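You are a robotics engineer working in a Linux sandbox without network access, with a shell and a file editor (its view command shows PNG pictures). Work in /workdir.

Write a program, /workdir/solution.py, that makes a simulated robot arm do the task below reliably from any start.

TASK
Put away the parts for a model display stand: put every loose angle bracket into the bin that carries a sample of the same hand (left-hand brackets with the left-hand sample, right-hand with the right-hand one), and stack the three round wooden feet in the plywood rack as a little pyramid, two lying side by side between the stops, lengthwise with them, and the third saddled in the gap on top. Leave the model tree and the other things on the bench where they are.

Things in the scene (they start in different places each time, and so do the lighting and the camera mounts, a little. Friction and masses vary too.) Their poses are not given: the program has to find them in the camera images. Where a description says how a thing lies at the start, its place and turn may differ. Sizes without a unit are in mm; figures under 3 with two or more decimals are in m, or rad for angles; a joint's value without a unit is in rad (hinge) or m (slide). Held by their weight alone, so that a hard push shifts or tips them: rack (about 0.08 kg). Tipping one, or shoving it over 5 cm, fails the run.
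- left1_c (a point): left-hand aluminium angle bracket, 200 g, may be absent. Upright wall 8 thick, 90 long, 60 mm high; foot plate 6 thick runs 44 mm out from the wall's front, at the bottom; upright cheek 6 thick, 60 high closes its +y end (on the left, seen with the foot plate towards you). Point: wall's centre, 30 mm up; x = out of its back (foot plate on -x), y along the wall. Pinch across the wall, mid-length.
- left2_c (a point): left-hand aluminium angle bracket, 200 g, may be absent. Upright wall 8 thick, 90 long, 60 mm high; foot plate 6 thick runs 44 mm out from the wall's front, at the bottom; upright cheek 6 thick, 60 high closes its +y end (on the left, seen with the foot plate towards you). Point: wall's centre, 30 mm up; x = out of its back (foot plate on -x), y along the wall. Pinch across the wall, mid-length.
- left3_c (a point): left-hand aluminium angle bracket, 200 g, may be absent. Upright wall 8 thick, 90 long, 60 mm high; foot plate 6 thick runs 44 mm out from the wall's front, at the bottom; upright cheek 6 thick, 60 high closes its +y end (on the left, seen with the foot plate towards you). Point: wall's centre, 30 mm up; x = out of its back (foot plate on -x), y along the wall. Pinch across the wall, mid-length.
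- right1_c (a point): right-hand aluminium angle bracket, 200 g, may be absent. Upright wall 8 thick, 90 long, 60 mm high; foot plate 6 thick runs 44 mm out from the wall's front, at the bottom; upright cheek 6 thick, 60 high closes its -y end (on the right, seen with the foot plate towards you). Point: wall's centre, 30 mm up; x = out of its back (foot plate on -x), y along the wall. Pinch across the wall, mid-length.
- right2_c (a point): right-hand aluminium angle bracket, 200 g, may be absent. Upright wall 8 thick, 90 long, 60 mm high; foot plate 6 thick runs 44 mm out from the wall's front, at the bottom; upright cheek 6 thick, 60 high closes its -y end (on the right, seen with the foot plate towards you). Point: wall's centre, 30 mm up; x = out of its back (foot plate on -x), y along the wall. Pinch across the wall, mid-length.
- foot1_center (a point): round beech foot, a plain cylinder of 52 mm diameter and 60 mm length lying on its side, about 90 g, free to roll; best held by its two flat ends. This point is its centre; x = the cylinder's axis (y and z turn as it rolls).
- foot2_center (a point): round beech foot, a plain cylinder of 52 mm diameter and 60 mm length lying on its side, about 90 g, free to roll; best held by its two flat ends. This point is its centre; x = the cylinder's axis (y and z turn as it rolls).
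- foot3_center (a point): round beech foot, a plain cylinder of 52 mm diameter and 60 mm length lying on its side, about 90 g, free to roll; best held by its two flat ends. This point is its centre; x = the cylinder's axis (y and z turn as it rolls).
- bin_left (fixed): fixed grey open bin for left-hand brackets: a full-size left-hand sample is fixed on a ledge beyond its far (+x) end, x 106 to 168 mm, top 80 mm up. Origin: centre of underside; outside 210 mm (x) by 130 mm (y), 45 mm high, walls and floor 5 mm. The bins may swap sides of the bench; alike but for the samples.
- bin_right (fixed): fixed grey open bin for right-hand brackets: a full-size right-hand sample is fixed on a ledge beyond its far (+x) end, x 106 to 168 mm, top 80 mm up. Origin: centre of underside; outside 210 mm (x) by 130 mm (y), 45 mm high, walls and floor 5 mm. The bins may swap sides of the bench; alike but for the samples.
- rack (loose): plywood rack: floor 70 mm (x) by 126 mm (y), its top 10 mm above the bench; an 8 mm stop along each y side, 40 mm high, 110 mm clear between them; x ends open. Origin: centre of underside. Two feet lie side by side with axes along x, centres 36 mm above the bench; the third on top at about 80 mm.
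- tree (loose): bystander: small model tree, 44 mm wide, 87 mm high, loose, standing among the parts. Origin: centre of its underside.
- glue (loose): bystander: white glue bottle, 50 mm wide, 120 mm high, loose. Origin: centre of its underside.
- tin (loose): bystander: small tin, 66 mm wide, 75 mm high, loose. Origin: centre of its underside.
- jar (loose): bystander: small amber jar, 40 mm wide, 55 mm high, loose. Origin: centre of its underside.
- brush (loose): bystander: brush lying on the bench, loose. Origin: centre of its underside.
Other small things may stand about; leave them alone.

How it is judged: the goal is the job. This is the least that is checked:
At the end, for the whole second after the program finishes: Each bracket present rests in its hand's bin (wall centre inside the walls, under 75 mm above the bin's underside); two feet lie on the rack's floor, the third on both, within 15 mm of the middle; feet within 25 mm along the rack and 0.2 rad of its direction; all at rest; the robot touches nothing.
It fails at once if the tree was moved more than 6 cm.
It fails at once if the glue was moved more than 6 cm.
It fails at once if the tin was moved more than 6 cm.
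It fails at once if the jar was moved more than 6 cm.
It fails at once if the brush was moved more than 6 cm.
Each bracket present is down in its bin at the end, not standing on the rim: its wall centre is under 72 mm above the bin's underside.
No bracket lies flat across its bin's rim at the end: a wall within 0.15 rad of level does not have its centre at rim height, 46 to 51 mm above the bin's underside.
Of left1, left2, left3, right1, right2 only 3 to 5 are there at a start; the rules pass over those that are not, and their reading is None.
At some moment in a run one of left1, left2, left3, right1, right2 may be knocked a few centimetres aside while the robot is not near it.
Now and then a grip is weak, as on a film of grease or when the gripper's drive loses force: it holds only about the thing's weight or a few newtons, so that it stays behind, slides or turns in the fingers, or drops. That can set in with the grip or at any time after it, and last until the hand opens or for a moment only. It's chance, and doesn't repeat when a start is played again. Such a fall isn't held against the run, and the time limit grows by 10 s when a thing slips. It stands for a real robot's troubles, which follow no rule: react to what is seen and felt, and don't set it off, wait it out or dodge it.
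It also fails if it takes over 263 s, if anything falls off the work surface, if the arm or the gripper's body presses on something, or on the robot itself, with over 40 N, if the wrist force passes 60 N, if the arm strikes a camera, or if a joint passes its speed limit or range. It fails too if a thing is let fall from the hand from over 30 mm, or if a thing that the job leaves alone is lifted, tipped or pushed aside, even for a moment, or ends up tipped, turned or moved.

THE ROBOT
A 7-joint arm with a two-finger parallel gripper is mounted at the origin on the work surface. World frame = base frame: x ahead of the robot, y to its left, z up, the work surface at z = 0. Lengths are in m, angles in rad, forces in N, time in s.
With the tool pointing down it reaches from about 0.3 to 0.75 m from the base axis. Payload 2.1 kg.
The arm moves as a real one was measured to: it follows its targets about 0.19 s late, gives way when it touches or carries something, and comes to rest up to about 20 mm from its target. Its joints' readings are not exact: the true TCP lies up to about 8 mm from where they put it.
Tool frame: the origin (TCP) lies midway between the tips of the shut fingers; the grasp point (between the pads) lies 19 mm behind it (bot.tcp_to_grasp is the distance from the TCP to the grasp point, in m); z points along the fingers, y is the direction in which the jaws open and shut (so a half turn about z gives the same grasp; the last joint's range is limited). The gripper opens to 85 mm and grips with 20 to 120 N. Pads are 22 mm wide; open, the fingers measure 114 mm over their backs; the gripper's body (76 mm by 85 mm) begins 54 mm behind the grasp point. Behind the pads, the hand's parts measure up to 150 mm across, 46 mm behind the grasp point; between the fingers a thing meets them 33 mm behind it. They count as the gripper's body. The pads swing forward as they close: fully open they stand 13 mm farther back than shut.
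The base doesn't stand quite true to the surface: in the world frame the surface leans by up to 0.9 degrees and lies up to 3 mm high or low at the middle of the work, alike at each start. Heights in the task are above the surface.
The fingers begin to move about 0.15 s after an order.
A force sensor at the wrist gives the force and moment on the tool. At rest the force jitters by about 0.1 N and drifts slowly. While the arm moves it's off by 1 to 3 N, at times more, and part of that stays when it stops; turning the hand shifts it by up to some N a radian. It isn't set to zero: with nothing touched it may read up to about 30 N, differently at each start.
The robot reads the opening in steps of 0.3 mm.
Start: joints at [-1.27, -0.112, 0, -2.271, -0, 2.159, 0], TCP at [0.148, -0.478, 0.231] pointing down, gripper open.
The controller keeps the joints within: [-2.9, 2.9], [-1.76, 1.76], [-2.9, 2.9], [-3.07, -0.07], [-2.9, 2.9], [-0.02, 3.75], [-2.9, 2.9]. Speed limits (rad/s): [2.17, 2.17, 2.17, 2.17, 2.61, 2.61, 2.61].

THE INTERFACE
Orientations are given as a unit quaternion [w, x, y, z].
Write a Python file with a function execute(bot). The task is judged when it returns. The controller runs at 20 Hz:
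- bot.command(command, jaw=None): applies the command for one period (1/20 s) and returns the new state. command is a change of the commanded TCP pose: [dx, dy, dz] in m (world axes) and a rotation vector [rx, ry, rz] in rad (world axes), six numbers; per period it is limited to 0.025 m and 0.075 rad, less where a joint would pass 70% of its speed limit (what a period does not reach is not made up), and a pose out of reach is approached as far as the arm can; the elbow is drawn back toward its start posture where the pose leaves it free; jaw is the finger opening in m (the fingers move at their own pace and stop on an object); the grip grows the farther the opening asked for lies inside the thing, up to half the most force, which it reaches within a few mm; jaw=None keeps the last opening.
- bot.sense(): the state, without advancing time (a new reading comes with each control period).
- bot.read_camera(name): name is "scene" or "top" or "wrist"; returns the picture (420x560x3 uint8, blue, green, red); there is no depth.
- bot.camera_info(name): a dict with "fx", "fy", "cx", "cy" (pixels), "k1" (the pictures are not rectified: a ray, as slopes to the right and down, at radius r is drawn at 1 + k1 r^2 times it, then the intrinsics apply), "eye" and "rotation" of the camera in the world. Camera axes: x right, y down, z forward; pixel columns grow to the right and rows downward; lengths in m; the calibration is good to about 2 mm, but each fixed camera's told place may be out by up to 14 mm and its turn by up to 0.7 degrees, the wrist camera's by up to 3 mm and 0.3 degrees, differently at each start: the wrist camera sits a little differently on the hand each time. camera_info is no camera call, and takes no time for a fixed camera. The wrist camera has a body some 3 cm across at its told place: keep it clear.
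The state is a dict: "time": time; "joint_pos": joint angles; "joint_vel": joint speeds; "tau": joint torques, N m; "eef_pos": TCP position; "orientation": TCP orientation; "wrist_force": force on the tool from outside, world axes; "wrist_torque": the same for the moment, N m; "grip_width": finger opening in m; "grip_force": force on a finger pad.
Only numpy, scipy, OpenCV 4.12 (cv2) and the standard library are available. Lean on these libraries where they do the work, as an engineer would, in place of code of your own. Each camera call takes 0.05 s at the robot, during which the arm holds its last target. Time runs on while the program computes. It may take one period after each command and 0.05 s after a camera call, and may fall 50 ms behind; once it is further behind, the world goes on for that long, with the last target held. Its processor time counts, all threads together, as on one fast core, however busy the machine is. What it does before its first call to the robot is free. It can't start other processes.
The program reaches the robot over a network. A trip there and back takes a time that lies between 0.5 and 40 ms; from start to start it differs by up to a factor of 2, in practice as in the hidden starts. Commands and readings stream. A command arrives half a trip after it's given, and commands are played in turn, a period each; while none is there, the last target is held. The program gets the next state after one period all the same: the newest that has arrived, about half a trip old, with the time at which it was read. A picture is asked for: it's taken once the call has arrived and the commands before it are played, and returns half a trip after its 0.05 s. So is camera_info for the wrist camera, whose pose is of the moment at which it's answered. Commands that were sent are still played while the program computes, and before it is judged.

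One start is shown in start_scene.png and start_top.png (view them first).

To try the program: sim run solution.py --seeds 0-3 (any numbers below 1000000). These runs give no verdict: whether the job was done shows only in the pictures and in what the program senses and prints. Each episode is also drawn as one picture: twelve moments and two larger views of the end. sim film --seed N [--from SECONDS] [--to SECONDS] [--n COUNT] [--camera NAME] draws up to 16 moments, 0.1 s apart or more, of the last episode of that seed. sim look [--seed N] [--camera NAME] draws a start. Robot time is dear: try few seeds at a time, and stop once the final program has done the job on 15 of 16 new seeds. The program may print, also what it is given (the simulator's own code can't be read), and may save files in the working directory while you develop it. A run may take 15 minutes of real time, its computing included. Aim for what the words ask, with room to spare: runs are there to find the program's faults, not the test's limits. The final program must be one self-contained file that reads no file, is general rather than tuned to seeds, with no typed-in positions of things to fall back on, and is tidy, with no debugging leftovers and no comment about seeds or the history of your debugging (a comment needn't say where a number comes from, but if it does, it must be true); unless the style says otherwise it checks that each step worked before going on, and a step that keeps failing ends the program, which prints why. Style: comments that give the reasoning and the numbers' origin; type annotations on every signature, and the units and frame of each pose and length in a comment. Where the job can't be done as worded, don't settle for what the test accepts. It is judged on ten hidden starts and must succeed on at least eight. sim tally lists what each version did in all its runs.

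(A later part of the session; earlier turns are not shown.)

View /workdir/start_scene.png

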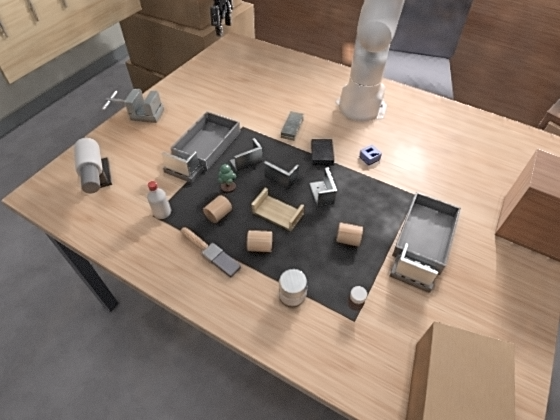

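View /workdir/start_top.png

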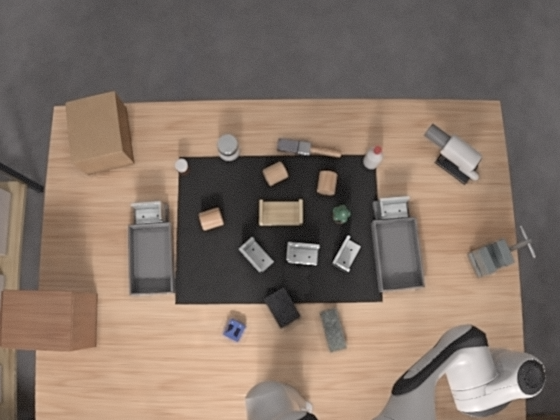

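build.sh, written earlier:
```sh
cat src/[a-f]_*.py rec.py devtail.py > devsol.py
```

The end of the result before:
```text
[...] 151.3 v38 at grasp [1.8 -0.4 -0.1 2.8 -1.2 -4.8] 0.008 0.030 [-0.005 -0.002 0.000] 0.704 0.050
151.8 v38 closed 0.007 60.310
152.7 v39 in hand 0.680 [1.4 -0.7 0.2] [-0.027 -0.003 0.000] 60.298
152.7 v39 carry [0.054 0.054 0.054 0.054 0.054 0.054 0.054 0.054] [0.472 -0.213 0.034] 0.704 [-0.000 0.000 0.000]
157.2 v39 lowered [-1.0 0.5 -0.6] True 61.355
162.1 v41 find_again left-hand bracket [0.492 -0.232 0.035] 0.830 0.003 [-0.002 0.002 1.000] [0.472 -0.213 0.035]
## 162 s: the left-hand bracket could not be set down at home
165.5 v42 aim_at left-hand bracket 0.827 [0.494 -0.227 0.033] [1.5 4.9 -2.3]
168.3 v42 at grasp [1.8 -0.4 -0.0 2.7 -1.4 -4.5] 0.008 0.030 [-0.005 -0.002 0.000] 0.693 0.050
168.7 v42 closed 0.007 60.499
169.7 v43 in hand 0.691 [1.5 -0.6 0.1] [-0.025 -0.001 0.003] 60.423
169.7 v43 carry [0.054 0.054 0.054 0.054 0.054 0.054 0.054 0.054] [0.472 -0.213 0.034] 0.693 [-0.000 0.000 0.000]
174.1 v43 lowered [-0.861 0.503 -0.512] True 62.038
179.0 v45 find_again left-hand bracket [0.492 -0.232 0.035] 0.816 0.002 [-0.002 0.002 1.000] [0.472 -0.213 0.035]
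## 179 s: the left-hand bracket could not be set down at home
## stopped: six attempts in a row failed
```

```bash
cd /workdir && wc -l src/*.py && cat src/a_geometry.py src/b_vision.py
```

```bash
cd /workdir && cat src/c_arm.py src/d_map.py
```

```bash
cd /workdir && cat src/e_plan.py
```

```bash
cd /workdir && head -c 29000 src/f_task.py
```

```bash
cd /workdir && tail -c +29001 src/f_task.py; cat build.sh devtail.py inj_*.py ed.py; sim tally
```

```text
   276 src/a_geometry.py
   340 src/b_vision.py
   196 src/c_arm.py
   122 src/d_map.py
   181 src/e_plan.py
   741 src/f_task.py
  1856 total
from __future__ import annotations

import copy
import itertools
from dataclasses import dataclass, field
from functools import cached_property
from typing import Any, Callable, Iterable, NoReturn, Sequence

import cv2
import numpy as np
from scipy.spatial import cKDTree
from scipy.spatial.transform import Rotation

Array = np.ndarray
cv2.setNumThreads(1)  # all threads' time is charged, so more threads only add overhead

UP = np.array([0.0, 0.0, 1.0])


# ------------------------------------------------------------------------------------------------
# Geometry
# ------------------------------------------------------------------------------------------------

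def make_pose(rotation: Array, position: Sequence[float]) -> Array:
    """The 4x4 pose with this 3x3 rotation and this position (m)."""
    pose = np.eye(4)
    pose[:3, :3], pose[:3, 3] = rotation, position
    return pose


def quaternion_pose(wxyz: Array, position: Array) -> Array:
    """The 4x4 pose for an orientation and a position (m) as the robot reports them."""
    return make_pose(Rotation.from_quat(wxyz, scalar_first=True).as_matrix(), position)


def turn(axis: Array, angle: float) -> Array:
    """The 3x3 rotation by `angle` (rad) about a unit axis."""
    return cv2.Rodrigues(np.asarray(axis, float) * angle)[0]


def shortest_turn(start: Array, end: Array) -> Array:
    """The least 3x3 rotation that takes one unit vector to another."""
    return Rotation.align_vectors([end], [start])[0].as_matrix()


def rotation_vector(rotation: Array) -> Array:
    """Axis times angle (rad) of a 3x3 rotation."""
    return Rotation.from_matrix(rotation).as_rotvec()


def transform(pose: Array, points: Array) -> Array:
    """Points (m) of the pose's own frame, expressed in the frame in which the pose is given."""
    return points @ pose[:3, :3].T + pose[:3, 3]


def shifted(pose: Array, offset: Array) -> Array:
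    """The pose moved by `offset` (m, in the frame in which the pose is given)."""
    return make_pose(pose[:3, :3], pose[:3, 3] + offset)


def turned(pose: Array, rotation: Array, pivot: Array) -> Array:
    """The pose turned about a pivot (m); both are in the frame in which the pose is given."""
    return make_pose(rotation @ pose[:3, :3], pivot + rotation @ (pose[:3, 3] - pivot))


def wrap(angle: float, period: float = 2 * np.pi) -> float:
    """The angle (rad) brought within half a period of zero."""
    return (angle + period / 2) % period - period / 2


def boxes_mm(*rows: Sequence[float]) -> Array:
    """Boxes from rows (x0, x1, y0, y1, z0, z1) in mm, as [box, low/high corner, xyz] in m."""
    return np.sort(np.array(rows, float).reshape(-1, 3, 2), axis=2).transpose(0, 2, 1) / 1000


def box_corners(box: Array) -> Array:
    """The eight corners (m) of one box."""
    return np.array(list(itertools.product(*box.T)))


def box_distance(boxes: Array, points: Array) -> Array:
    """Distance (m) from each point to the nearest box, negative inside; both in one frame."""
    beyond = np.maximum(boxes[:, 0] - points[:, None], points[:, None] - boxes[:, 1])
    outside = np.linalg.norm(np.maximum(beyond, 0), axis=2)
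    return (outside + np.minimum(beyond.max(axis=2), 0)).min(axis=1)


def spaced(low: float, high: float, step: float) -> Array:
    """Midpoints of equal pieces of an interval, about `step` long."""
    count = max(1, round((high - low) / step))
    return low + (np.arange(count) + 0.5) * (high - low) / count


class Shape:
    """A solid made of boxes that abut, with points along its edges and on its faces (m, own frame)."""

    def __init__(self, name: str, material: str, boxes: Array, edge_step: float = 0.005) -> None:
        self.name, self.material, self.boxes = name, material, boxes
        self.centre = (boxes[:, 0].min(axis=0) + boxes[:, 1].max(axis=0)) / 2
        self.size = boxes[:, 1].max(axis=0) - boxes[:, 0].min(axis=0)
        self.bounds = np.array([[self.centre - self.size / 2, self.centre + self.size / 2]])
        self.mass_centre = np.average(boxes.mean(axis=1), axis=0, weights=np.diff(boxes, axis=1).prod(axis=2)[:, 0])
        self.edges, self.tangents = self._sample_edges(edge_step)
        self.skin, self.normals = self._sample_faces(0.008)

    def _sample_edges(self, step: float) -> tuple[Array, Array]:
        points, tangents = [], []
        for box, along in itertools.product(self.boxes, range(3)):
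            a, b = np.delete(np.eye(3), along, axis=0)
            axes = [spaced(*box[:, k], step) if k == along else box[:, k] for k in range(3)]
            grid = np.array(list(itertools.product(*axes)))
            # A true crease has material in one or three of the four quadrants around it;
            # two is the seam where boxes meet in a flat face.
            filled = sum(box_distance(self.boxes, grid + 2e-4 * (i * a + j * b)) < 1e-9
                         for i in (-1, 1) for j in (-1, 1))
            points.append(grid[filled % 2 == 1])
            tangents.append(np.tile(np.eye(3)[along], (len(points[-1]), 1)))
        return np.vstack(points), np.vstack(tangents)

    def _sample_faces(self, step: float) -> tuple[Array, Array]:
        points, normals = [], []
        for box, across, side in itertools.product(self.boxes, range(3), range(2)):
            normal = np.eye(3)[across] * (2 * side - 1)
            axes = [[box[side, k]] if k == across else spaced(*box[:, k], step) for k in range(3)]
            grid = np.array(list(itertools.product(*axes)))
            points.append(grid[box_distance(self.boxes, grid + 2e-4 * normal) > 0])
            normals.append(np.tile(normal, (len(points[-1]), 1)))
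        return np.vstack(points), np.vstack(normals)

    def hides(self, points: Array, eye: Array) -> Array:
        """Whether the solid stands between each point and the eye (m, own frame): a slab test."""
        ray = (eye - points + 1e-9).T[:, None]
        first = (self.boxes[:, 0].T[..., None] + 2e-4 - points.T[:, None]) / ray
        second = (self.boxes[:, 1].T[..., None] - 2e-4 - points.T[:, None]) / ray
        enter, leave = np.minimum(first, second).max(axis=0), np.maximum(first, second).min(axis=0)
        return ((enter < leave) & (leave > 0)).any(axis=0)

    def outline(self, eye: Array) -> tuple[Array, Array]:
        """Edge points seen from the eye (m, own frame), and their directions."""
        seen = ~self.hides(self.edges, eye)
        return self.edges[seen], self.tangents[seen]

    def lit_skin(self, eye: Array, up: Array) -> Array:
        """Seen points on faces that look up: side faces mirror the bench and can have any colour."""
        points = self.skin[self.normals @ up > 0.6]
        return points[~self.hides(points, eye)]

    def rest_height(self, rotation: Array) -> float:
        """Height (m) of the centre above what the solid rests on, when turned like this."""
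        return float(-((self.edges - self.centre) @ rotation[2]).min())

    def upward_axis(self, rotation: Array) -> Array:
        """The own direction that points straight up in the nearest way of lying flat."""
        axis = np.abs(rotation[2]).argmax()
        return np.eye(3)[axis] * np.sign(rotation[2, axis])


class Cylinder(Shape):
    """A cylinder along its own x axis; its one box is only a bound."""

    def __init__(self, name: str, material: str, radius: float, length: float) -> None:
        self.radius, self.half = radius, length / 2  # m
        angles = spaced(0, 2 * np.pi, np.pi / 18)
        self.ring = np.c_[0 * angles, np.cos(angles), np.sin(angles)]
        corner = np.array([self.half, radius, radius])
        super().__init__(name, material, np.array([[-corner, corner]]))

    def _sample_edges(self, step: float) -> tuple[Array, Array]:
        points = [self.radius * self.ring + [x, 0, 0] for x in (-self.half, self.half)]
        return np.vstack(points), np.tile(np.cross([1, 0, 0], self.ring), (2, 1))

    def _sample_faces(self, step: float) -> tuple[Array, Array]:
        ring = self.ring[::2]
        points = [self.radius * ring + [x, 0, 0] for x in spaced(-self.half, self.half, step)]
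        normals = [ring] * len(points)
        for side, share in itertools.product((-1, 1), (0.4, 0.9)):
            points.append(share * self.radius * ring + [side * self.half, 0, 0])
            normals.append(np.tile([side, 0, 0], (len(ring), 1)))
        return np.vstack(points), np.vstack(normals)

    def hides(self, points: Array, eye: Array) -> Array:
        """For points on the cylinder itself: whether every face they lie on looks away."""
        sight = eye - points
        on_end = np.abs(points[:, 0]) > self.half - 1e-6
        on_side = np.linalg.norm(points[:, 1:], axis=1) > self.radius - 1e-6
        end_seen = on_end & (sight[:, 0] * points[:, 0] > 0)
        side_seen = on_side & ((sight[:, 1:] * points[:, 1:]).sum(axis=1) > 0)
        return ~(end_seen | side_seen)

    def upward_axis(self, rotation: Array) -> Array:
        """Along the axis if it stands on an end, else the radius that points most nearly up."""
        up = rotation[2] * ([1, 0, 0] if abs(rotation[2, 0]) > 0.75 else [0, 1, 1])
        return up / np.linalg.norm(up)

    def outline(self, eye: Array) -> tuple[Array, Array]:
        """The seen parts of the rims, and the two lines where sight grazes the side."""
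        points, tangents = super().outline(eye)
        distance = np.hypot(eye[1], eye[2])
        if distance > self.radius:
            angles = np.arctan2(eye[2], eye[1]) + np.array([-1, 1]) * np.arccos(self.radius / distance)
            lines = [[x, self.radius * np.cos(a), self.radius * np.sin(a)]
                     for a in angles for x in spaced(-self.half, self.half, 0.004)]
            points = np.vstack([points, lines])
            tangents = np.vstack([tangents, np.tile([1, 0, 0], (len(lines), 1))])
        return points, tangents


def bracket_shape(name: str, side: int) -> Shape:
    """The bracket whose cheek closes its +y (side 1) or -y (side -1) end; origin: the wall's centre."""
    return Shape(name, "metal", boxes_mm((-4, 4, -45, 45, -30, 30), (-48, -4, -45, 45, -30, -24),
                                         (-48, -4, 39 * side, 45 * side, -24, 30)))


# Sizes and frames as the task gives them.
LEFT, RIGHT = bracket_shape("left-hand bracket", 1), bracket_shape("right-hand bracket", -1)
BRACKETS = (LEFT, RIGHT)
FOOT = Cylinder("foot", "wood", 0.026, 0.060)
RACK = Shape("rack", "wood", boxes_mm((-35, 35, -55, 55, 0, 10), (-35, 35, 55, 63, 0, 40),
                                      (-35, 35, -63, -55, 0, 40)))
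BIN = Shape("bin", "grey", boxes_mm((-100, 100, -60, 60, 0, 5),
                                     (-100, 100, 60, 65, 0, 45), (-100, 100, -65, -60, 0, 45),
                                     (100, 105, -65, 65, 0, 45), (-105, -100, -65, 65, 0, 45)), 0.008)


@dataclass(eq=False)
class Thing:
    """A shape at a pose (world frame, m), and how well the picture bore that out (0 to 1)."""
    shape: Shape
    pose: Array
    score: float = 0.0
    fell: bool = False  # it got where it is by accident, and may lie in any way
    surveyed: Array | None = None  # its centre when the bystanders were mapped (world frame, m)
    setbacks: int = 0  # failed attempts at putting it away

    @property
    def centre(self) -> Array:
        """Middle of the bounding box (world frame, m)."""
        return transform(self.pose, self.shape.centre)

    @property
    def underside(self) -> Array:
        """The point under the centre at the height of the lowest point (world frame, m)."""
        return self.centre - UP * self.shape.rest_height(self.pose[:3, :3])

    @property
    def cloud(self) -> Array:
        """Points all over the surface (world frame, m)."""
        return transform(self.pose, np.vstack([self.shape.skin, self.shape.edges]))

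    @property
    def rim(self) -> Array:
        """Points along the edges only (world frame, m)."""
        return transform(self.pose, self.shape.edges)

    @property
    def levelling(self) -> Array:
        """The least rotation (world frame) that would make it lie flat."""
        rotation = self.pose[:3, :3]
        return shortest_turn(rotation @ self.shape.upward_axis(rotation), UP)

    @property
    def tilt(self) -> float:
        """How far (rad) it is from lying flat."""
        return float(np.linalg.norm(rotation_vector(self.levelling)))

    @property
    def on_end(self) -> bool:
        """Whether it is a foot that stands on a flat end."""
        return self.shape is FOOT and abs(self.pose[2, 0]) > 0.75


def score_of(thing: Thing) -> float:
    """Sort key for fits."""
    return thing.score


# ------------------------------------------------------------------------------------------------
# Vision: the shapes' edges are fitted to the picture
# ------------------------------------------------------------------------------------------------

DIRECTIONS = 8  # edge directions told apart in the coarse search
EDGE_HALF = 2.5  # grey levels per pixel at which an edge counts half; pixel noise gives under 1


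def warmth(image: Array) -> Array:
    """(red - blue) / sum: wood shows 0.08 to 0.18 in the pictures, metal and the mat under 0.05."""
    return (image[..., 2] - image[..., 0]) / (image.sum(axis=-1) + 1)


class View:
    """One picture with its camera; `covered` marks the pixels that the hand or its load hides."""

    def __init__(self, image: Array, info: dict[str, Any]) -> None:
        self.image = cv2.GaussianBlur(image.astype(np.float32), (0, 0), 0.8)
        self.focal = np.array([info["fx"], info["fy"]])  # pixels
        self.middle = np.array([info["cx"], info["cy"]])  # pixels
        self.k1 = float(info["k1"])
        self.pose = quaternion_pose(info["rotation"], info["eye"])  # camera in the world, m
        self.covered = np.zeros(image.shape[:2], np.uint8)

    @property
    def eye(self) -> Array:
        """The camera's place (world frame, m)."""
        return self.pose[:3, 3]

    def project(self, points: Array) -> Array:
        """Pixels (column, row) of world points (m)."""
        local = (points - self.eye) @ self.pose[:3, :3]
        slopes = local[..., :2] / np.maximum(local[..., 2:], 0.01)
        # The lens formula folds back far outside the picture, so the radius is capped there.
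        square = np.minimum((slopes ** 2).sum(axis=-1, keepdims=True), 1.0)
        return slopes * (1 + self.k1 * square) * self.focal + self.middle

    def hull(self, points: Array) -> Array:
        """The convex outline, in whole pixels, of world points (m)."""
        return cv2.convexHull(self.project(points).clip(-5000, 5000).round().astype(np.int32))

    def cover(self, solids: Iterable[Array], margin: int = 7) -> None:
        """Marks the convex hull of each set of world points (m) as hidden, `margin` pixels wider."""
        for points in solids:
< truncated lines 328-360 >
...in ((1, 0), (0, 1))], -1)
        channel = np.einsum("rckd,rckd->rck", both, both).argmax(axis=2)
        return np.take_along_axis(both, channel[..., None, None], axis=2)[:, :, 0]

    @cached_property
    def materials(self) -> dict[str, Array]:
        """For each material, how much each pixel looks like it (0 to 1); the mat is darker than 80."""
        grey = self.image.mean(axis=2)
        bright, dim = ((grey - 70) / 25).clip(0, 1), ((grey - 45) / 20).clip(0, 1)
        warm = ((warmth(self.image) - 0.045) / 0.025).clip(0, 1)
        return {"wood": bright * warm, "metal": bright * (1 - warm), "grey": dim * (1 - warm)}

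    @cached_property
    def edge_maps(self) -> Array:
        """Per direction, at half size, whether such an edge is near (0 to 1)."""
        size, angle = cv2.cartToPolar(self.gradient[..., 0].copy(), self.gradient[..., 1].copy())
        strength = size ** 2 / (size ** 2 + (1.5 * EDGE_HALF) ** 2)
        maps = []
        for k in range(DIRECTIONS):
            agreement = np.maximum(np.cos(2 * (angle - np.float32(k * np.pi / DIRECTIONS))), 0) ** 3
            near = cv2.dilate(strength * agreement, np.ones((3, 3), np.uint8))
            near[self.covered > 0] = 0.3  # unknown: neither for nor against
            near = cv2.GaussianBlur(cv2.pyrDown(near), (0, 0), 0.8)
            near[[0, -1]] = near[:, [0, -1]] = 0.2  # likewise beyond the border
            maps.append(near)
        return np.array(maps)

    def outline(self, shape: Shape, pose: Array) -> tuple[Array, Array, Array]:
        """The shape's seen edge points (world frame, m), their pixels and their normals there."""
        points, tangents = shape.outline((self.eye - pose[:3, 3]) @ pose[:3, :3])
        points, tangents = transform(pose, points), tangents @ pose[:3, :3].T
        pixels = self.project(points)
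        along = self.project(points + 1e-3 * tangents) - pixels
        length = np.linalg.norm(along, axis=1)
        # Edges that point at the camera shrink to a dot and say nothing.
        keep = length > 0.35 * np.median(length)
        return points[keep], pixels[keep], (along[:, ::-1] * [1, -1])[keep] / length[keep, None]

    def lit_skin(self, shape: Shape, pose: Array) -> Array:
        """The seen points on the shape's upward faces (world frame, m)."""
        return transform(pose, shape.lit_skin((self.eye - pose[:3, 3]) @ pose[:3, :3], pose[2, :3]))

    def edge_profiles(self, pixels: Array, normals: Array, reach: int) -> Array:
        """Strength of parallel edges at each whole step from -reach to reach pixels along the normals."""
        steps = np.arange(-reach, reach + 1)[:, None]
        spots = (pixels[:, None] + normals[:, None] * steps).astype(np.float32)
        gradient = cv2.remap(self.gradient, spots, None, cv2.INTER_LINEAR)
        across = np.abs(np.einsum("nkd,nd->nk", gradient, normals))
        return across * (across / (np.hypot(gradient[..., 0], gradient[..., 1]) + 1e-6)) ** 4


def nearest_edges(view: View, pixels: Array, normals: Array, reach: int) -> tuple[Array, Array]:
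    """For each model point: pixels along its normal to the likeliest edge, and that edge's worth (0 to 1)."""
    profile = view.edge_profiles(pixels, normals, reach + 1)
    before, here, after = profile[:, :-2], profile[:, 1:-1], profile[:, 2:]
    peak = (here >= before) & (here > after)
    offsets = np.arange(-reach, reach + 1) + peak * (after - before) / (
        2 * np.maximum(2 * here - before - after, 1e-6))
    worth = peak * here ** 2 / (here ** 2 + EDGE_HALF ** 2)
    # The camera's sharpening leaves faint echoes beside strong edges; the root prefers the real one.
    best = (worth * np.sqrt(here) * np.exp(-(offsets / reach) ** 2 * 1.5)).argmax(axis=1)
    rows = np.arange(len(pixels))
    return offsets[rows, best], worth[rows, best]


def refine(view: View, shape: Shape, pose: Array, slack: Sequence[float],
           reaches: Sequence[int] = (7, 5, 4, 3, 2, 2)) -> Array:
    """Moves the pose (world frame, m) onto the picture's edges by robust Gauss-Newton steps.

    `slack` is how far the start may be off: along world x, y, z (m) and about them (rad).
    """
    prior, moved = 1 / np.square(slack), np.zeros(6)
    for reach in reaches:
        points, pixels, normals = view.outline(shape, pose)
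        shown = view.shows(pixels)
        if shown.sum() < 12:
            break
        points, pixels, normals = points[shown], pixels[shown], normals[shown]
        offsets, worth = nearest_edges(view, pixels, normals, reach)
        centre = transform(pose, shape.centre)
        nudged = view.project(points + 1e-4 * np.eye(3)[:, None]) - pixels
        per_metre = np.einsum("knd,nd->nk", nudged, normals) / 1e-4
        jacobian = np.c_[per_metre, np.cross(points - centre, per_metre)]
        step = np.zeros(6)
        for _ in range(3):
            # Points of one edge share their error, so each is trusted to 2 pixels only.
            weights = worth / (1 + ((offsets - jacobian @ step) / (0.4 * reach)) ** 2) / 2 ** 2
            weighted = jacobian.T * weights
            step = np.linalg.solve(weighted @ jacobian + np.diag(prior), weighted @ offsets - prior * moved)
        moved += step
        pose = shifted(turned(pose, cv2.Rodrigues(step[3:])[0], centre), step[:3])
    return pose


def colour_match(view: View, shape: Shape, pose: Array) -> float:
    """The share of the shape's upward faces that has its material's colour in the picture."""
    skin = view.project(view.lit_skin(shape, pose))
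    columns, rows = skin[view.shows(skin)].astype(int).T
    return float(view.materials[shape.material][rows, columns].sum() / max(1, len(rows)))


def judge(view: View, shape: Shape, pose: Array) -> float:
    """0 to 1: the share of the edges that the picture shows, less for faces of the wrong colour."""
    _, pixels, normals = view.outline(shape, pose)
    shown = view.shows(pixels)
    if shown.sum() < 20:
        return 0.0
    offsets, worth = nearest_edges(view, pixels[shown], normals[shown], 2)
    # Hidden edges count as a small miss, so that a fit gains nothing by hiding.
    edges = (worth * np.exp(-(offsets / 2) ** 2)).sum() / (shown.sum() + 0.2 * (~shown).sum())
    return float(edges * (0.4 + 0.6 * colour_match(view, shape, pose)))


def spill(view: View, shape: Shape, pose: Array) -> float:
    """The share of the band just outside the silhouette that has the shape's own colour.

    It is high for a fit that has slid inward by one wall's thickness, which the edges alone may allow.
    """
    inside = np.zeros_like(view.covered)
    for points in [shape.edges] if shape is FOOT else map(box_corners, shape.boxes):
        cv2.fillConvexPoly(inside, view.hull(transform(pose, points)), 1)
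    _, pixels, normals = view.outline(shape, pose)
    band = np.vstack([pixels + 4 * normals, pixels - 4 * normals])
    columns, rows = band[view.shows(band)].astype(int).T
    colour = view.materials[shape.material][rows, columns][inside[rows, columns] == 0]
    return float(colour.sum() / max(1, len(colour)))


def candidates(view: View, shape: Shape, poses: Sequence[Array], radius: float, slack: Sequence[float],
               tries: int, step: float, peaks: int) -> list[Thing]:
    """Fits, best first, from the poses (world frame), each slid over a level disc of `radius` (m).

    Slides are `step` (m) apart; each pose offers its `peaks` best, and the best `tries` of all are refined.
    """
    line = np.arange(-np.floor(radius / step), np.floor(radius / step) + 1) * step
    slides = np.array([(x, y, 0) for x in line for y in line if np.hypot(x, y) <= radius])
    local_slides = (slides @ view.pose[:3, :3]).astype(np.float32).T[..., None]
    colour = view.materials[shape.material][::2, ::2]
    height, width = colour.shape
    (fx, fy), (cx, cy) = (view.focal / 2).tolist(), (view.middle / 2 + 0.5).tolist()

    def half_size_index(points: Array) -> Array:
        """View.project for every slide of every point, as flat indices; in float32, for speed."""
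        x, y, z = ((points - view.eye) @ view.pose[:3, :3]).astype(np.float32).T[:, None] + local_slides
        x, y = x / z, y / z
        lens = 1 + view.k1 * np.minimum(x * x + y * y, 1)
        columns, rows = (x * lens * fx + cx).clip(0, width - 1), (y * lens * fy + cy).clip(0, height - 1)
        return rows.astype(np.int32) * width + columns.astype(np.int32)

    ranked = []
    for pose in poses:
        points, _, normals = view.outline(shape, pose)
        skin = view.lit_skin(shape, pose)
        if len(skin) == 0:
            continue
        thin = max(1, len(points) // 60)
        direction = np.round(np.arctan2(normals[::thin, 1], normals[::thin, 0]) / np.pi * DIRECTIONS)
        layer = (direction.astype(np.int32) % DIRECTIONS) * colour.size
        edges = view.edge_maps.take(layer + half_size_index(points[::thin])).mean(axis=1)
        right_colour = np.ravel(colour).take(half_size_index(skin[::max(1, len(skin) // 15)])).mean(axis=1)
        scores = edges * (0.4 + 0.6 * right_colour)
        for _ in range(peaks):
            best = scores.argmax()
            ranked.append((scores[best], shifted(pose, slides[best])))
            scores[np.linalg.norm(slides - slides[best], axis=1) < 1.5 * step] = 0
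    ranked.sort(key=lambda entry: -entry[0])
    fitted = [refine(view, shape, pose, slack) for _, pose in ranked[:tries]]
    return sorted((Thing(shape, pose, judge(view, shape, pose)) for pose in fitted),
                  key=lambda thing: thing.score * (0.4 * spill(view, shape, thing.pose) - 1))


def search(view: View, shape: Shape, poses: Sequence[Array], radius: float, slack: Sequence[float],
           tries: int = 5, step: float = 0.004, peaks: int = 1) -> Thing:
    """The best of the candidates; the arguments are theirs."""
    return candidates(view, shape, poses, radius, slack, tries, step, peaks)[0]


def resting_poses(shape: Shape, place: Array, ups: Sequence[Array], yaws: Array) -> list[Array]:
    """Poses (world frame) of the shape resting on `place` (m) with one of its own axes `ups` upward."""
    poses = []
    for up in ups:
        stand = shortest_turn(up, UP)
        centre = place + UP * shape.rest_height(stand)
        for yaw in yaws:
            rotation = turn(UP, yaw) @ stand
            poses.append(make_pose(rotation, centre - rotation @ shape.centre))
    return poses


# How far a fit may stray from its start: along x, y, z (m) and about them (rad).
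RESTING = (0.02, 0.02, 0.005, 0.015, 0.015, 0.2)  # the surface leans 0.9 degrees at most
SEATED = (0.02, 0.02, 0.001, 0.005, 0.005, 0.2)  # on a support whose height is known
UNTURNED = (0.002, 0.002, 0.001, 0.005, 0.005, 0.005)  # the same pose, seen from another posture
TUMBLED = (0.02, 0.02, 0.02, 0.25, 0.25, 0.25)

FLAT = 0.06  # rad; a thing tilted less is taken to lie flat

# Scores in wrist pictures: parts in the clear fitted at 0.72 to 0.99, partly hidden bins and racks
# at 0.45 or more, and a bracket tried on a bystander at about 0.45.
SURE, LIKELY, FAINT = 0.72, 0.55, 0.4


def track(view: View, thing: Thing, radius: float = 0.012) -> Thing:
    """Fits a thing again within `radius` (m) of where it was last seen."""
    flat = thing.tilt < FLAT
    start = turned(thing.pose, thing.levelling, thing.centre) if flat else thing.pose
    nudge = 0.006 / thing.shape.size.max()  # rad; moves its ends by 3 mm
    poses = [turned(start, turn(UP, k * nudge), thing.centre) for k in (0, -1, 1)]
    return search(view, thing.shape, poses, radius, SEATED if flat else TUMBLED, tries=6, step=0.0025, peaks=3)


def find_upright(view: View, shape: Shape, place: Array, radius: float, rough: bool = False) -> Thing:
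    """The shape lying as it does at the start, at any yaw, within `radius` (m) of a place on the bench."""
    yaws = np.arange(0, 2 * np.pi if shape in BRACKETS else np.pi, np.pi / (12 if rough else 24))
    return search(view, shape, resting_poses(shape, place, [UP], yaws), radius, RESTING, 3 if rough else 5)


def find_fallen(views: Sequence[View], shape: Shape, place: Array, radius: float) -> Thing:
    """The shape lying in any way within `radius` (m) of a place on the bench, scored by the worse of two views.

    Among so many poses some fit one picture by chance, or at the wrong distance; they fail in the other.
    """
    def confirmed(first: View, second: View, poses: list[Array], slack: Sequence[float], tries: int,
                  step: float) -> list[Thing]:
        found = [thing for thing in candidates(first, shape, poses, radius, slack, tries, step, 1)
                 if thing.underside[2] > place[2] - 0.008][:8]
        for thing in found:
            other = search(second, shape, [thing.pose], 0.004, UNTURNED, tries=2, step=0.002, peaks=2)
            thing.score = min(thing.score, other.score)
        return found

    yaws = np.arange(0, 2 * np.pi, np.pi / 18)
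    if shape is FOOT:  # on its side or on an end; on the bench or on the rack's floor
        flat = [pose for z in (0.0, 0.01) for up, turns in ((UP, yaws[:18]), (np.eye(3)[0], yaws[:1]))
                for pose in resting_poses(shape, place + UP * z, [up], turns)]
    else:  # between the heights of the bench and a bin's floor
        flat = resting_poses(shape, place + UP * 0.002, [*np.eye(3), *-np.eye(3)], yaws)
    found = [Thing(shape, flat[0])]
    for first, second in (views, views[::-1]):
        found += confirmed(first, second, flat, SEATED, 16, 0.005)
    if max(map(score_of, found)) < SURE:
        # Leaning on a rim or a neighbour, or lying on top: orientations about 0.2 rad from one another.
        rotations = Rotation.random(400 if shape is FOOT else 2000, rng=0).as_matrix()
        leaning = [make_pose(rotation, place + UP * (shape.rest_height(rotation) + z) - rotation @ shape.centre)
                   for rotation, z in zip(rotations, itertools.cycle((0.003, 0.003, 0.015, 0.04)))]
        found += confirmed(views[0], views[1], leaning, TUMBLED, 40, 0.007)
    return max(found, key=score_of)


def find_in_hand(view: View, expected: Thing, tool: Array) -> Thing:
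    """The held thing (world frame), which may have slid down or turned about the jaws' axis."""
    if expected.shape is FOOT:  # it stands in front of the fingers, whose mask would hide its rims
        view = copy.copy(view)
        view.covered = np.zeros_like(view.covered)
    pads = transform(tool, np.array([0, 0, -0.015]))
    slack = (0.004, 0.004, 0.004, 0.04, 0.04, 0.02)
    best = search(view, expected.shape, [expected.pose], 0.014, slack, tries=3, step=0.002, peaks=3)
    angles = [0.0] if expected.shape is FOOT else np.arange(-0.6, 0.61, 0.1)
    poses = [shifted(turned(expected.pose, turn(tool[:3, 1], angle), pads), tool[:3, 2] * slide)
             for angle in angles for slide in np.arange(0, 0.031, 0.005)]
    slipped = search(view, expected.shape, poses, 0.009, slack, tries=6, step=0.003)
    return slipped if slipped.score > best.score + 0.08 else best
```

```text
# ------------------------------------------------------------------------------------------------
# The hand and the arm
# ------------------------------------------------------------------------------------------------

PERIOD = 0.05  # s
LAG_PERIODS = 4  # the arm follows about 0.19 s late
JAW_OPEN = 0.085  # m
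HOVER = 0.15  # m, TCP height that clears the 120 mm glue bottle
TRAVEL = 0.38  # m/s, with the hand empty
HAND_DOWN = np.diag([1.0, -1.0, -1.0])  # tool frame in the world when pointing down at yaw 0
TRIM_GAIN = 2.5  # 1/s; leaves about 60 degrees of phase margin against the lag
TRIM_LEAD = 0.14  # s; gives a proportional share of 0.35, which frees sticking joints sooner


def pad_setback(opening: float) -> float:
    """How far (m) the fingertips stand behind the TCP: they swing on an arc, 13 mm back when open."""
    return 0.013 * (opening / JAW_OPEN) ** 2.4


def hand_boxes(opening: float) -> Array:
    """The hand as boxes (tool frame, m) at this opening (m): the task's sizes, checked in the pictures."""
    inner, tip = opening * 500, -pad_setback(opening) * 1000
    rows = [(-38, 38, -43, 43, -150, -73), (-20, 20, -70, 70, -120, -75), (-92, -38, -30, 30, -165, -122)]
    for s in (-1, 1):
        rows += [(-11, 11, s * inner, s * (inner + 14.5), tip - 42, tip),
                 (-16, 16, s * (inner - 4), s * (inner + 22), -75, tip - 42),
                 (-14, 14, s * inner, s * (inner + 33), -75, tip - 50)]
    return boxes_mm(*rows)


@dataclass
class Aim:
    """A TCP pose: position (world frame, m), yaw about the vertical (rad, not wrapped, so that it
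    tracks the last joint) and a lean away from the vertical (rotation vector, world frame, rad)."""
    position: Array
    yaw: float
    lean: Array = field(default_factory=lambda: np.zeros(3))

    @property
    def pose(self) -> Array:
        """The tool frame in the world (m)."""
        return make_pose(cv2.Rodrigues(self.lean)[0] @ turn(UP, self.yaw) @ HAND_DOWN, self.position)

    @property
    def vector(self) -> Array:
        """Position, yaw and lean in a row, for interpolation."""
        return np.r_[self.position, self.yaw, self.lean]

    @staticmethod
    def from_pose(pose: Array) -> Aim:
        """The aim for a tool pose (world frame, m), with the yaw that keeps the last joint mid-range."""
        lean = shortest_turn(-UP, pose[:3, 2])
        heading = lean.T @ pose[:3, 0]
        bearing = float(np.arctan2(pose[1, 3], pose[0, 3]))
        return Aim(pose[:3, 3].copy(), bearing + wrap(np.arctan2(heading[1], heading[0]) - bearing),
                   rotation_vector(lean))

    @property
    def twist(self) -> float:
        """About how far (rad) the last joint stands from the middle of its range."""
        return abs(self.yaw - float(np.arctan2(self.position[1], self.position[0])))

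    def backed_off(self, distance: float) -> Aim:
        """The aim drawn back by `distance` (m) along the fingers."""
        return Aim(self.position - distance * self.pose[:3, 2], self.yaw, self.lean)

    def at_height(self, z: float) -> Aim:
        """The same aim at another height (world frame, m)."""
        return Aim(np.r_[self.position[:2], z], self.yaw, self.lean)


class Arm:
    """Smooth moves, with a slow feedback that removes the millimetres the arm stops short by."""

    def __init__(self, bot: Any) -> None:
        self.bot, self.state = bot, bot.sense()
        self.aim = Aim(self.pose[:3, 3], float(np.arctan2(self.pose[1, 0], self.pose[0, 0])))
        self.commanded = self.aim.pose
        self.recent = [self.commanded] * (LAG_PERIODS + 1)  # the last aims' poses, oldest first
        self.trim = np.zeros(6)  # added to the aim: world frame, m and rad
        self.last_error = np.zeros(6)
        self.jaw = JAW_OPEN  # m, as ordered
        info = bot.camera_info("wrist")
        self.tool_in_camera = np.linalg.inv(quaternion_pose(info["rotation"], info["eye"])) @ self.pose

    @property
    def pose(self) -> Array:
        """The tool frame in the world (m), as the joints read."""
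        return quaternion_pose(self.state["orientation"], self.state["eef_pos"])

    @property
    def opening(self) -> float:
        """The fingers' opening (m)."""
        return float(self.state["grip_width"])

    @property
    def error(self) -> Array:
        """From where the tool is to where it should be by now (world frame, m and rad)."""
        due, pose = self.recent[0], self.pose
        return np.r_[due[:3, 3] - pose[:3, 3], rotation_vector(due[:3, :3] @ pose[:3, :3].T)]

    def tick(self, gain: float | Array = 0.0) -> None:
        """Commands the aim for one period; `gain` (1/s, one or per axis) integrates the error."""
        limit, error = np.repeat([0.04, 0.1], 3), self.error
        self.trim = (self.trim + gain * (PERIOD * error + TRIM_LEAD * (error - self.last_error))).clip(-limit, limit)
        self.last_error = error
        aim = self.aim.pose
        wanted = make_pose(cv2.Rodrigues(self.trim[3:])[0] @ aim[:3, :3], aim[:3, 3] + self.trim[:3])
        change = np.r_[wanted[:3, 3] - self.commanded[:3, 3],
                       rotation_vector(wanted[:3, :3] @ self.commanded[:3, :3].T)]
        self.state = self.bot.command(change, self.jaw)
        self.commanded, self.recent = wanted, self.recent[1:] + [aim]

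    def hold(self, seconds: float) -> None:
        """Keeps the target as it is."""
        for _ in range(round(seconds / PERIOD)):
            self.tick()

    def move(self, aims: Sequence[Aim], speed: float | Sequence[float], gain: float | Array = 0.0,
             stop: Callable[[], bool] | None = None) -> bool:
        """Goes through the aims at `speed` (m/s, one or per leg), corners rounded; False if `stop` said so."""
        knots = np.array([aim.vector for aim in [self.aim, *aims]])
        legs = np.diff(knots, axis=0)
        # These rates (rad/s of yaw, last joint and lean; m/s of reach) keep the joints below the 70% at which
        # commands are cut.
        reach = np.abs(np.diff(np.linalg.norm(knots[:, :2], axis=1)))
        twist = legs[:, 3] - np.diff(np.arctan2(knots[:, 1], knots[:, 0]))
        seconds = np.max([np.linalg.norm(legs[:, :3], axis=1) / speed, np.abs(legs[:, 3]) / 1.2, np.abs(twist) / 1.25,
                          np.linalg.norm(legs[:, 4:], axis=1) / 0.6, reach / 0.27], axis=0) + 1e-6
        times = np.r_[0, np.cumsum(seconds)]
        ramp = int(np.clip(np.max(speed) / 0.04, 3, 9))  # periods; under 1 m/s2 of acceleration
        clock = np.arange(-ramp, np.ceil(times[-1] / PERIOD) + ramp) * PERIOD
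        path = np.array([np.convolve(np.interp(clock, times, column), np.ones(ramp) / ramp, "valid")
                         for column in knots.T]).T
        for row in path[2:]:
            self.aim = Aim(row[:3], float(row[3]), row[4:])
            self.tick(gain)
            if stop is not None and stop():
                return False
        return True

    def travel(self, aim: Aim) -> None:
        """Takes the empty hand to an aim at HOVER or above, rising first if it is low, and opens it."""
        if self.aim.position[2] < HOVER - 0.005:
            self.move([self.aim.at_height(HOVER)], 0.2)
        self.jaw = JAW_OPEN
        self.move([aim], TRAVEL)

    def force_test(self, limit: float) -> Callable[[], bool]:
        """A test for the wrist force having changed by `limit` (N) from now: its zero is not known."""
        start = np.array(self.state["wrist_force"])
        return lambda: bool(np.linalg.norm(self.state["wrist_force"] - start) > limit)

    def settle(self, tolerance: float, patience: float = 1.5) -> None:
        """Waits until the TCP is still and within `tolerance` (m) of the aim, `patience` (s) at most."""
        for count in range(round(patience / PERIOD)):
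            before = self.pose[:3, 3]
            arrived = np.abs(self.recent[0] - self.recent[-1]).max() < 5e-4
            self.tick(TRIM_GAIN * arrived)
            still = np.linalg.norm(self.pose[:3, 3] - before) < 0.012 * PERIOD
            error = self.error * np.repeat([1, 0.12], 3)  # a turn counts as at 0.12 m from the TCP
            if arrived and still and np.linalg.norm(error) < tolerance:
                return

    def stay_at_height(self) -> None:
        """Takes back the part of a descent that the arm has not made, so that it stops pressing."""
        self.aim = self.aim.at_height(self.pose[2, 3])
        self.recent = [self.aim.pose] * len(self.recent)

    def set_jaw(self, opening: float) -> None:
        """Orders an opening (m) and waits until the fingers have stopped."""
        self.jaw = min(opening, JAW_OPEN)
        self.hold(0.25)  # they start 0.15 s after the order
        for _ in range(30):
            before = self.opening
            self.tick()
            if abs(self.opening - before) < 5e-4:
                return

    def tool_in(self, view: View) -> Array:
        """The tool frame in the world (m) at the moment of a wrist picture."""
        return view.pose @ self.tool_in_camera

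    def look(self) -> View:
        """A wrist picture with the hand masked out."""
        before = self.bot.camera_info("wrist")
        view = View(self.bot.read_camera("wrist"), self.bot.camera_info("wrist"))
        # The arm may still creep: the picture was taken about a third of the way between the two poses.
        earlier = quaternion_pose(before["rotation"], before["eye"])
        spin = cv2.Rodrigues(rotation_vector(view.pose[:3, :3] @ earlier[:3, :3].T) / 3)[0]
        view.pose = make_pose(spin @ earlier[:3, :3], (2 * earlier[:3, 3] + view.eye) / 3)
        self.state = self.bot.sense()
        view.cover(transform(self.tool_in(view), box_corners(box)) for box in hand_boxes(self.opening)[3:])
        return view


# ------------------------------------------------------------------------------------------------
# The bench from above: where to look closer, and what to keep away from
# ------------------------------------------------------------------------------------------------

CELL = 0.0025  # m, about one pixel of the top camera


def disc(radius: float) -> Array:
    """A round kernel of this radius (m) in map cells."""
    return cv2.getStructuringElement(cv2.MORPH_ELLIPSE, (2 * round(radius / CELL) + 1,) * 2)


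class BenchMap:
    """The top picture laid flat on a grid of world x, y over the arm's reach."""

    def __init__(self, view: View) -> None:
        xs, ys = np.arange(0.2, 0.85, CELL), np.arange(-0.6, 0.6, CELL)
        # Laid 30 mm up, half the parts' height, so that parallax errs least.
        self.points = np.stack(np.meshgrid(xs, ys, [0.03], indexing="ij"), axis=-1)[:, :, 0]
        self.image = cv2.remap(view.image, view.project(self.points).astype(np.float32), None, cv2.INTER_LINEAR)
        self.view, self.eye = view, view.eye
        grey, warm = self.image.mean(axis=2), warmth(self.image) > 0.06
        blue, green, red = self.image.transpose(2, 0, 1)
        brightness = grey / np.median(grey[~warm])  # most of what is not wood is mat
        self.dark = brightness < 1.4
        self.green = (green > 1.12 * red) & (green > blue)
        self.red = ~self.dark & (red > 1.6 * green)
        self.metal = ~self.dark & ~warm & ~self.green
        self.wood = ~self.dark & warm
        self.bin_like = ~warm * ((brightness - 1) / 0.4).clip(0, 1)  # graded: a bin in shade is dark

    def density(self, mask: Array, size_x: float, size_y: float) -> Array:
        """For each cell, the share of a rectangle (m) around it that the mask fills."""
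        size = (round(size_y / CELL) | 1, round(size_x / CELL) | 1)
        return cv2.blur(mask.astype(np.float32), size, borderType=cv2.BORDER_CONSTANT)

    def footprint(self, points: Array, margin: float) -> Array:
        """The cells that the convex hull of world points (m) fills in the picture, `margin` (m) wider."""
        flat = self.eye + (points - self.eye) * (0.03 - self.eye[2]) / (points[:, 2:] - self.eye[2])
        hull = cv2.convexHull(((flat - self.points[0, 0])[:, 1::-1] / CELL).astype(np.int32))
        area = cv2.fillConvexPoly(np.zeros(self.dark.shape, np.uint8), hull, 1)
        return cv2.polylines(area, [hull], True, 1, max(1, round(2 * margin / CELL))) > 0

    def peaks(self, rank: Array, apart: float) -> list[Array]:
        """Places (world frame, m, z 0) where `rank` is highest and above zero, best first, `apart` (m)."""
        # The smoothed term finds the middle of a plateau.
        rank = np.where(rank > 0, rank + cv2.blur(rank.astype(np.float32), (9, 9)), 0)
        found = []
        while rank.max() > 0:
            row, column = np.unravel_index(rank.argmax(), rank.shape)
            found.append(self.points[row, column] * [1, 1, 0])
            cv2.circle(rank, (int(column), int(row)), round(apart / CELL), 0, -1)
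        return found

    def bin_places(self) -> list[Array]:
        """The most bin-like place (world frame, m) on the robot's right, then on its left."""
        rank = self.density(self.bin_like, 0.24, 0.12)
        return [self.peaks(rank * (side * self.points[..., 1] > 0.15), 2.0)[0] for side in (-1, 1)]

    def wood_places(self, size: float, free: Array) -> list[Array]:
        """Wooden patches of about `size` (m) among the `free` cells, those with most mat around first.

        The bench is wood too, but beside the mat's edge it has well under half mat around it.
        """
        filled = self.density(self.wood & free, size, size)
        around = self.density(self.dark, size + 0.07, size + 0.07)
        return self.peaks(filled ** 2 * around * (filled > 0.75) * (around > 0.15), 0.05)

    def metal_places(self, free: Array) -> list[Array]:
        """Metal patches on or by the mat, among the `free` cells, that could be a bracket."""
        filled = self.density(self.metal & free, 0.045, 0.045)
        return self.peaks(filled * (filled > 0.45) * (self.density(self.dark, 0.13, 0.13) > 0.15), 0.055)

    def changed_places(self, earlier: BenchMap, free: Array) -> list[Array]:
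        """Part-sized patches among the `free` cells that differ from an earlier map of the same grid."""
        ratio = (self.image + 10) / (earlier.image + 10)
        differs = np.abs(ratio / np.median(ratio, axis=(0, 1)) - 1).max(axis=2) > 0.08
        filled = self.density(differs & free & ~self.dark, 0.05, 0.05)
        return self.peaks(filled * (filled > 0.3), 0.08)

    def handles(self, heads: Array) -> Array:
        """Wooden cells in line with a long patch of `heads`: the brush's handle looks like the bench."""
        lines = np.zeros(heads.shape, np.uint8)
        for contour in cv2.findContours(heads.astype(np.uint8), cv2.RETR_EXTERNAL, cv2.CHAIN_APPROX_NONE)[0]:
            sides = cv2.minAreaRect(contour)[1]
            if max(sides) > 1.8 * min(sides) and max(sides) > 0.06 / CELL:
                along, middle = cv2.fitLine(contour, cv2.DIST_L2, 0, 0.01, 0.01).reshape(2, 2)
                ends = [(middle + side * along * 0.15 / CELL).astype(int).tolist() for side in (-1, 1)]
                cv2.line(lines, *ends, 1, round(0.02 / CELL))
        return (lines > 0) & self.wood

    def clutter(self, free: Array) -> Array:
        """Points (world frame, m) that bystanders among the `free` cells fill, with 5 mm to spare.

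        One picture gives no heights, so they are the task's: the tree is the green thing, the glue
        has the red cap, the tin is the one over 50 mm wide, and the rest is no taller than the jar.
        """
        def grown(mask: Array, radius: float) -> Array:
            return cv2.dilate(mask.astype(np.uint8), disc(radius)) > 0

        def wider_than(mask: Array, radius: float) -> Array:
            return grown(~grown(~mask, radius), radius)

        pale = wider_than(~wider_than(~(self.metal & free), 0.005), 0.006)  # thin gaps shut, specks dropped
        glue = pale & grown(wider_than(self.red & free, 0.003), 0.06)
        tin = pale & grown(wider_than(pale, 0.025), 0.025) & ~glue
        tree = wider_than(self.green & free, 0.006)
        rest = wider_than(pale & ~tin & ~glue, 0.006)

        def lifted(mask: Array, z: float) -> Array:
            flat = self.points[::2, ::2][grown(mask, 0.005)[::2, ::2]]
            return self.eye + (flat - self.eye) * (z - self.eye[2]) / (0.03 - self.eye[2])

        # Upright things are columns on the outline seen at their widest, or at their base, whose edge
        # faces the parts. The rest could be anywhere along its line of sight.
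        points = [lifted(rest, z) for z in np.linspace(0.02, 0.06, 4)] + [lifted(self.handles(rest) & free, 0.028)]
        for mask, widest, top in ((glue, 0.005, 0.125), (tin, 0.005, 0.08), (tree, 0.045, 0.092)):
            base = lifted(mask, widest)
            points += [np.c_[base[:, :2], np.full(len(base), z)] for z in np.arange(top, 0.015, -0.012)]
        return np.vstack(points)
```

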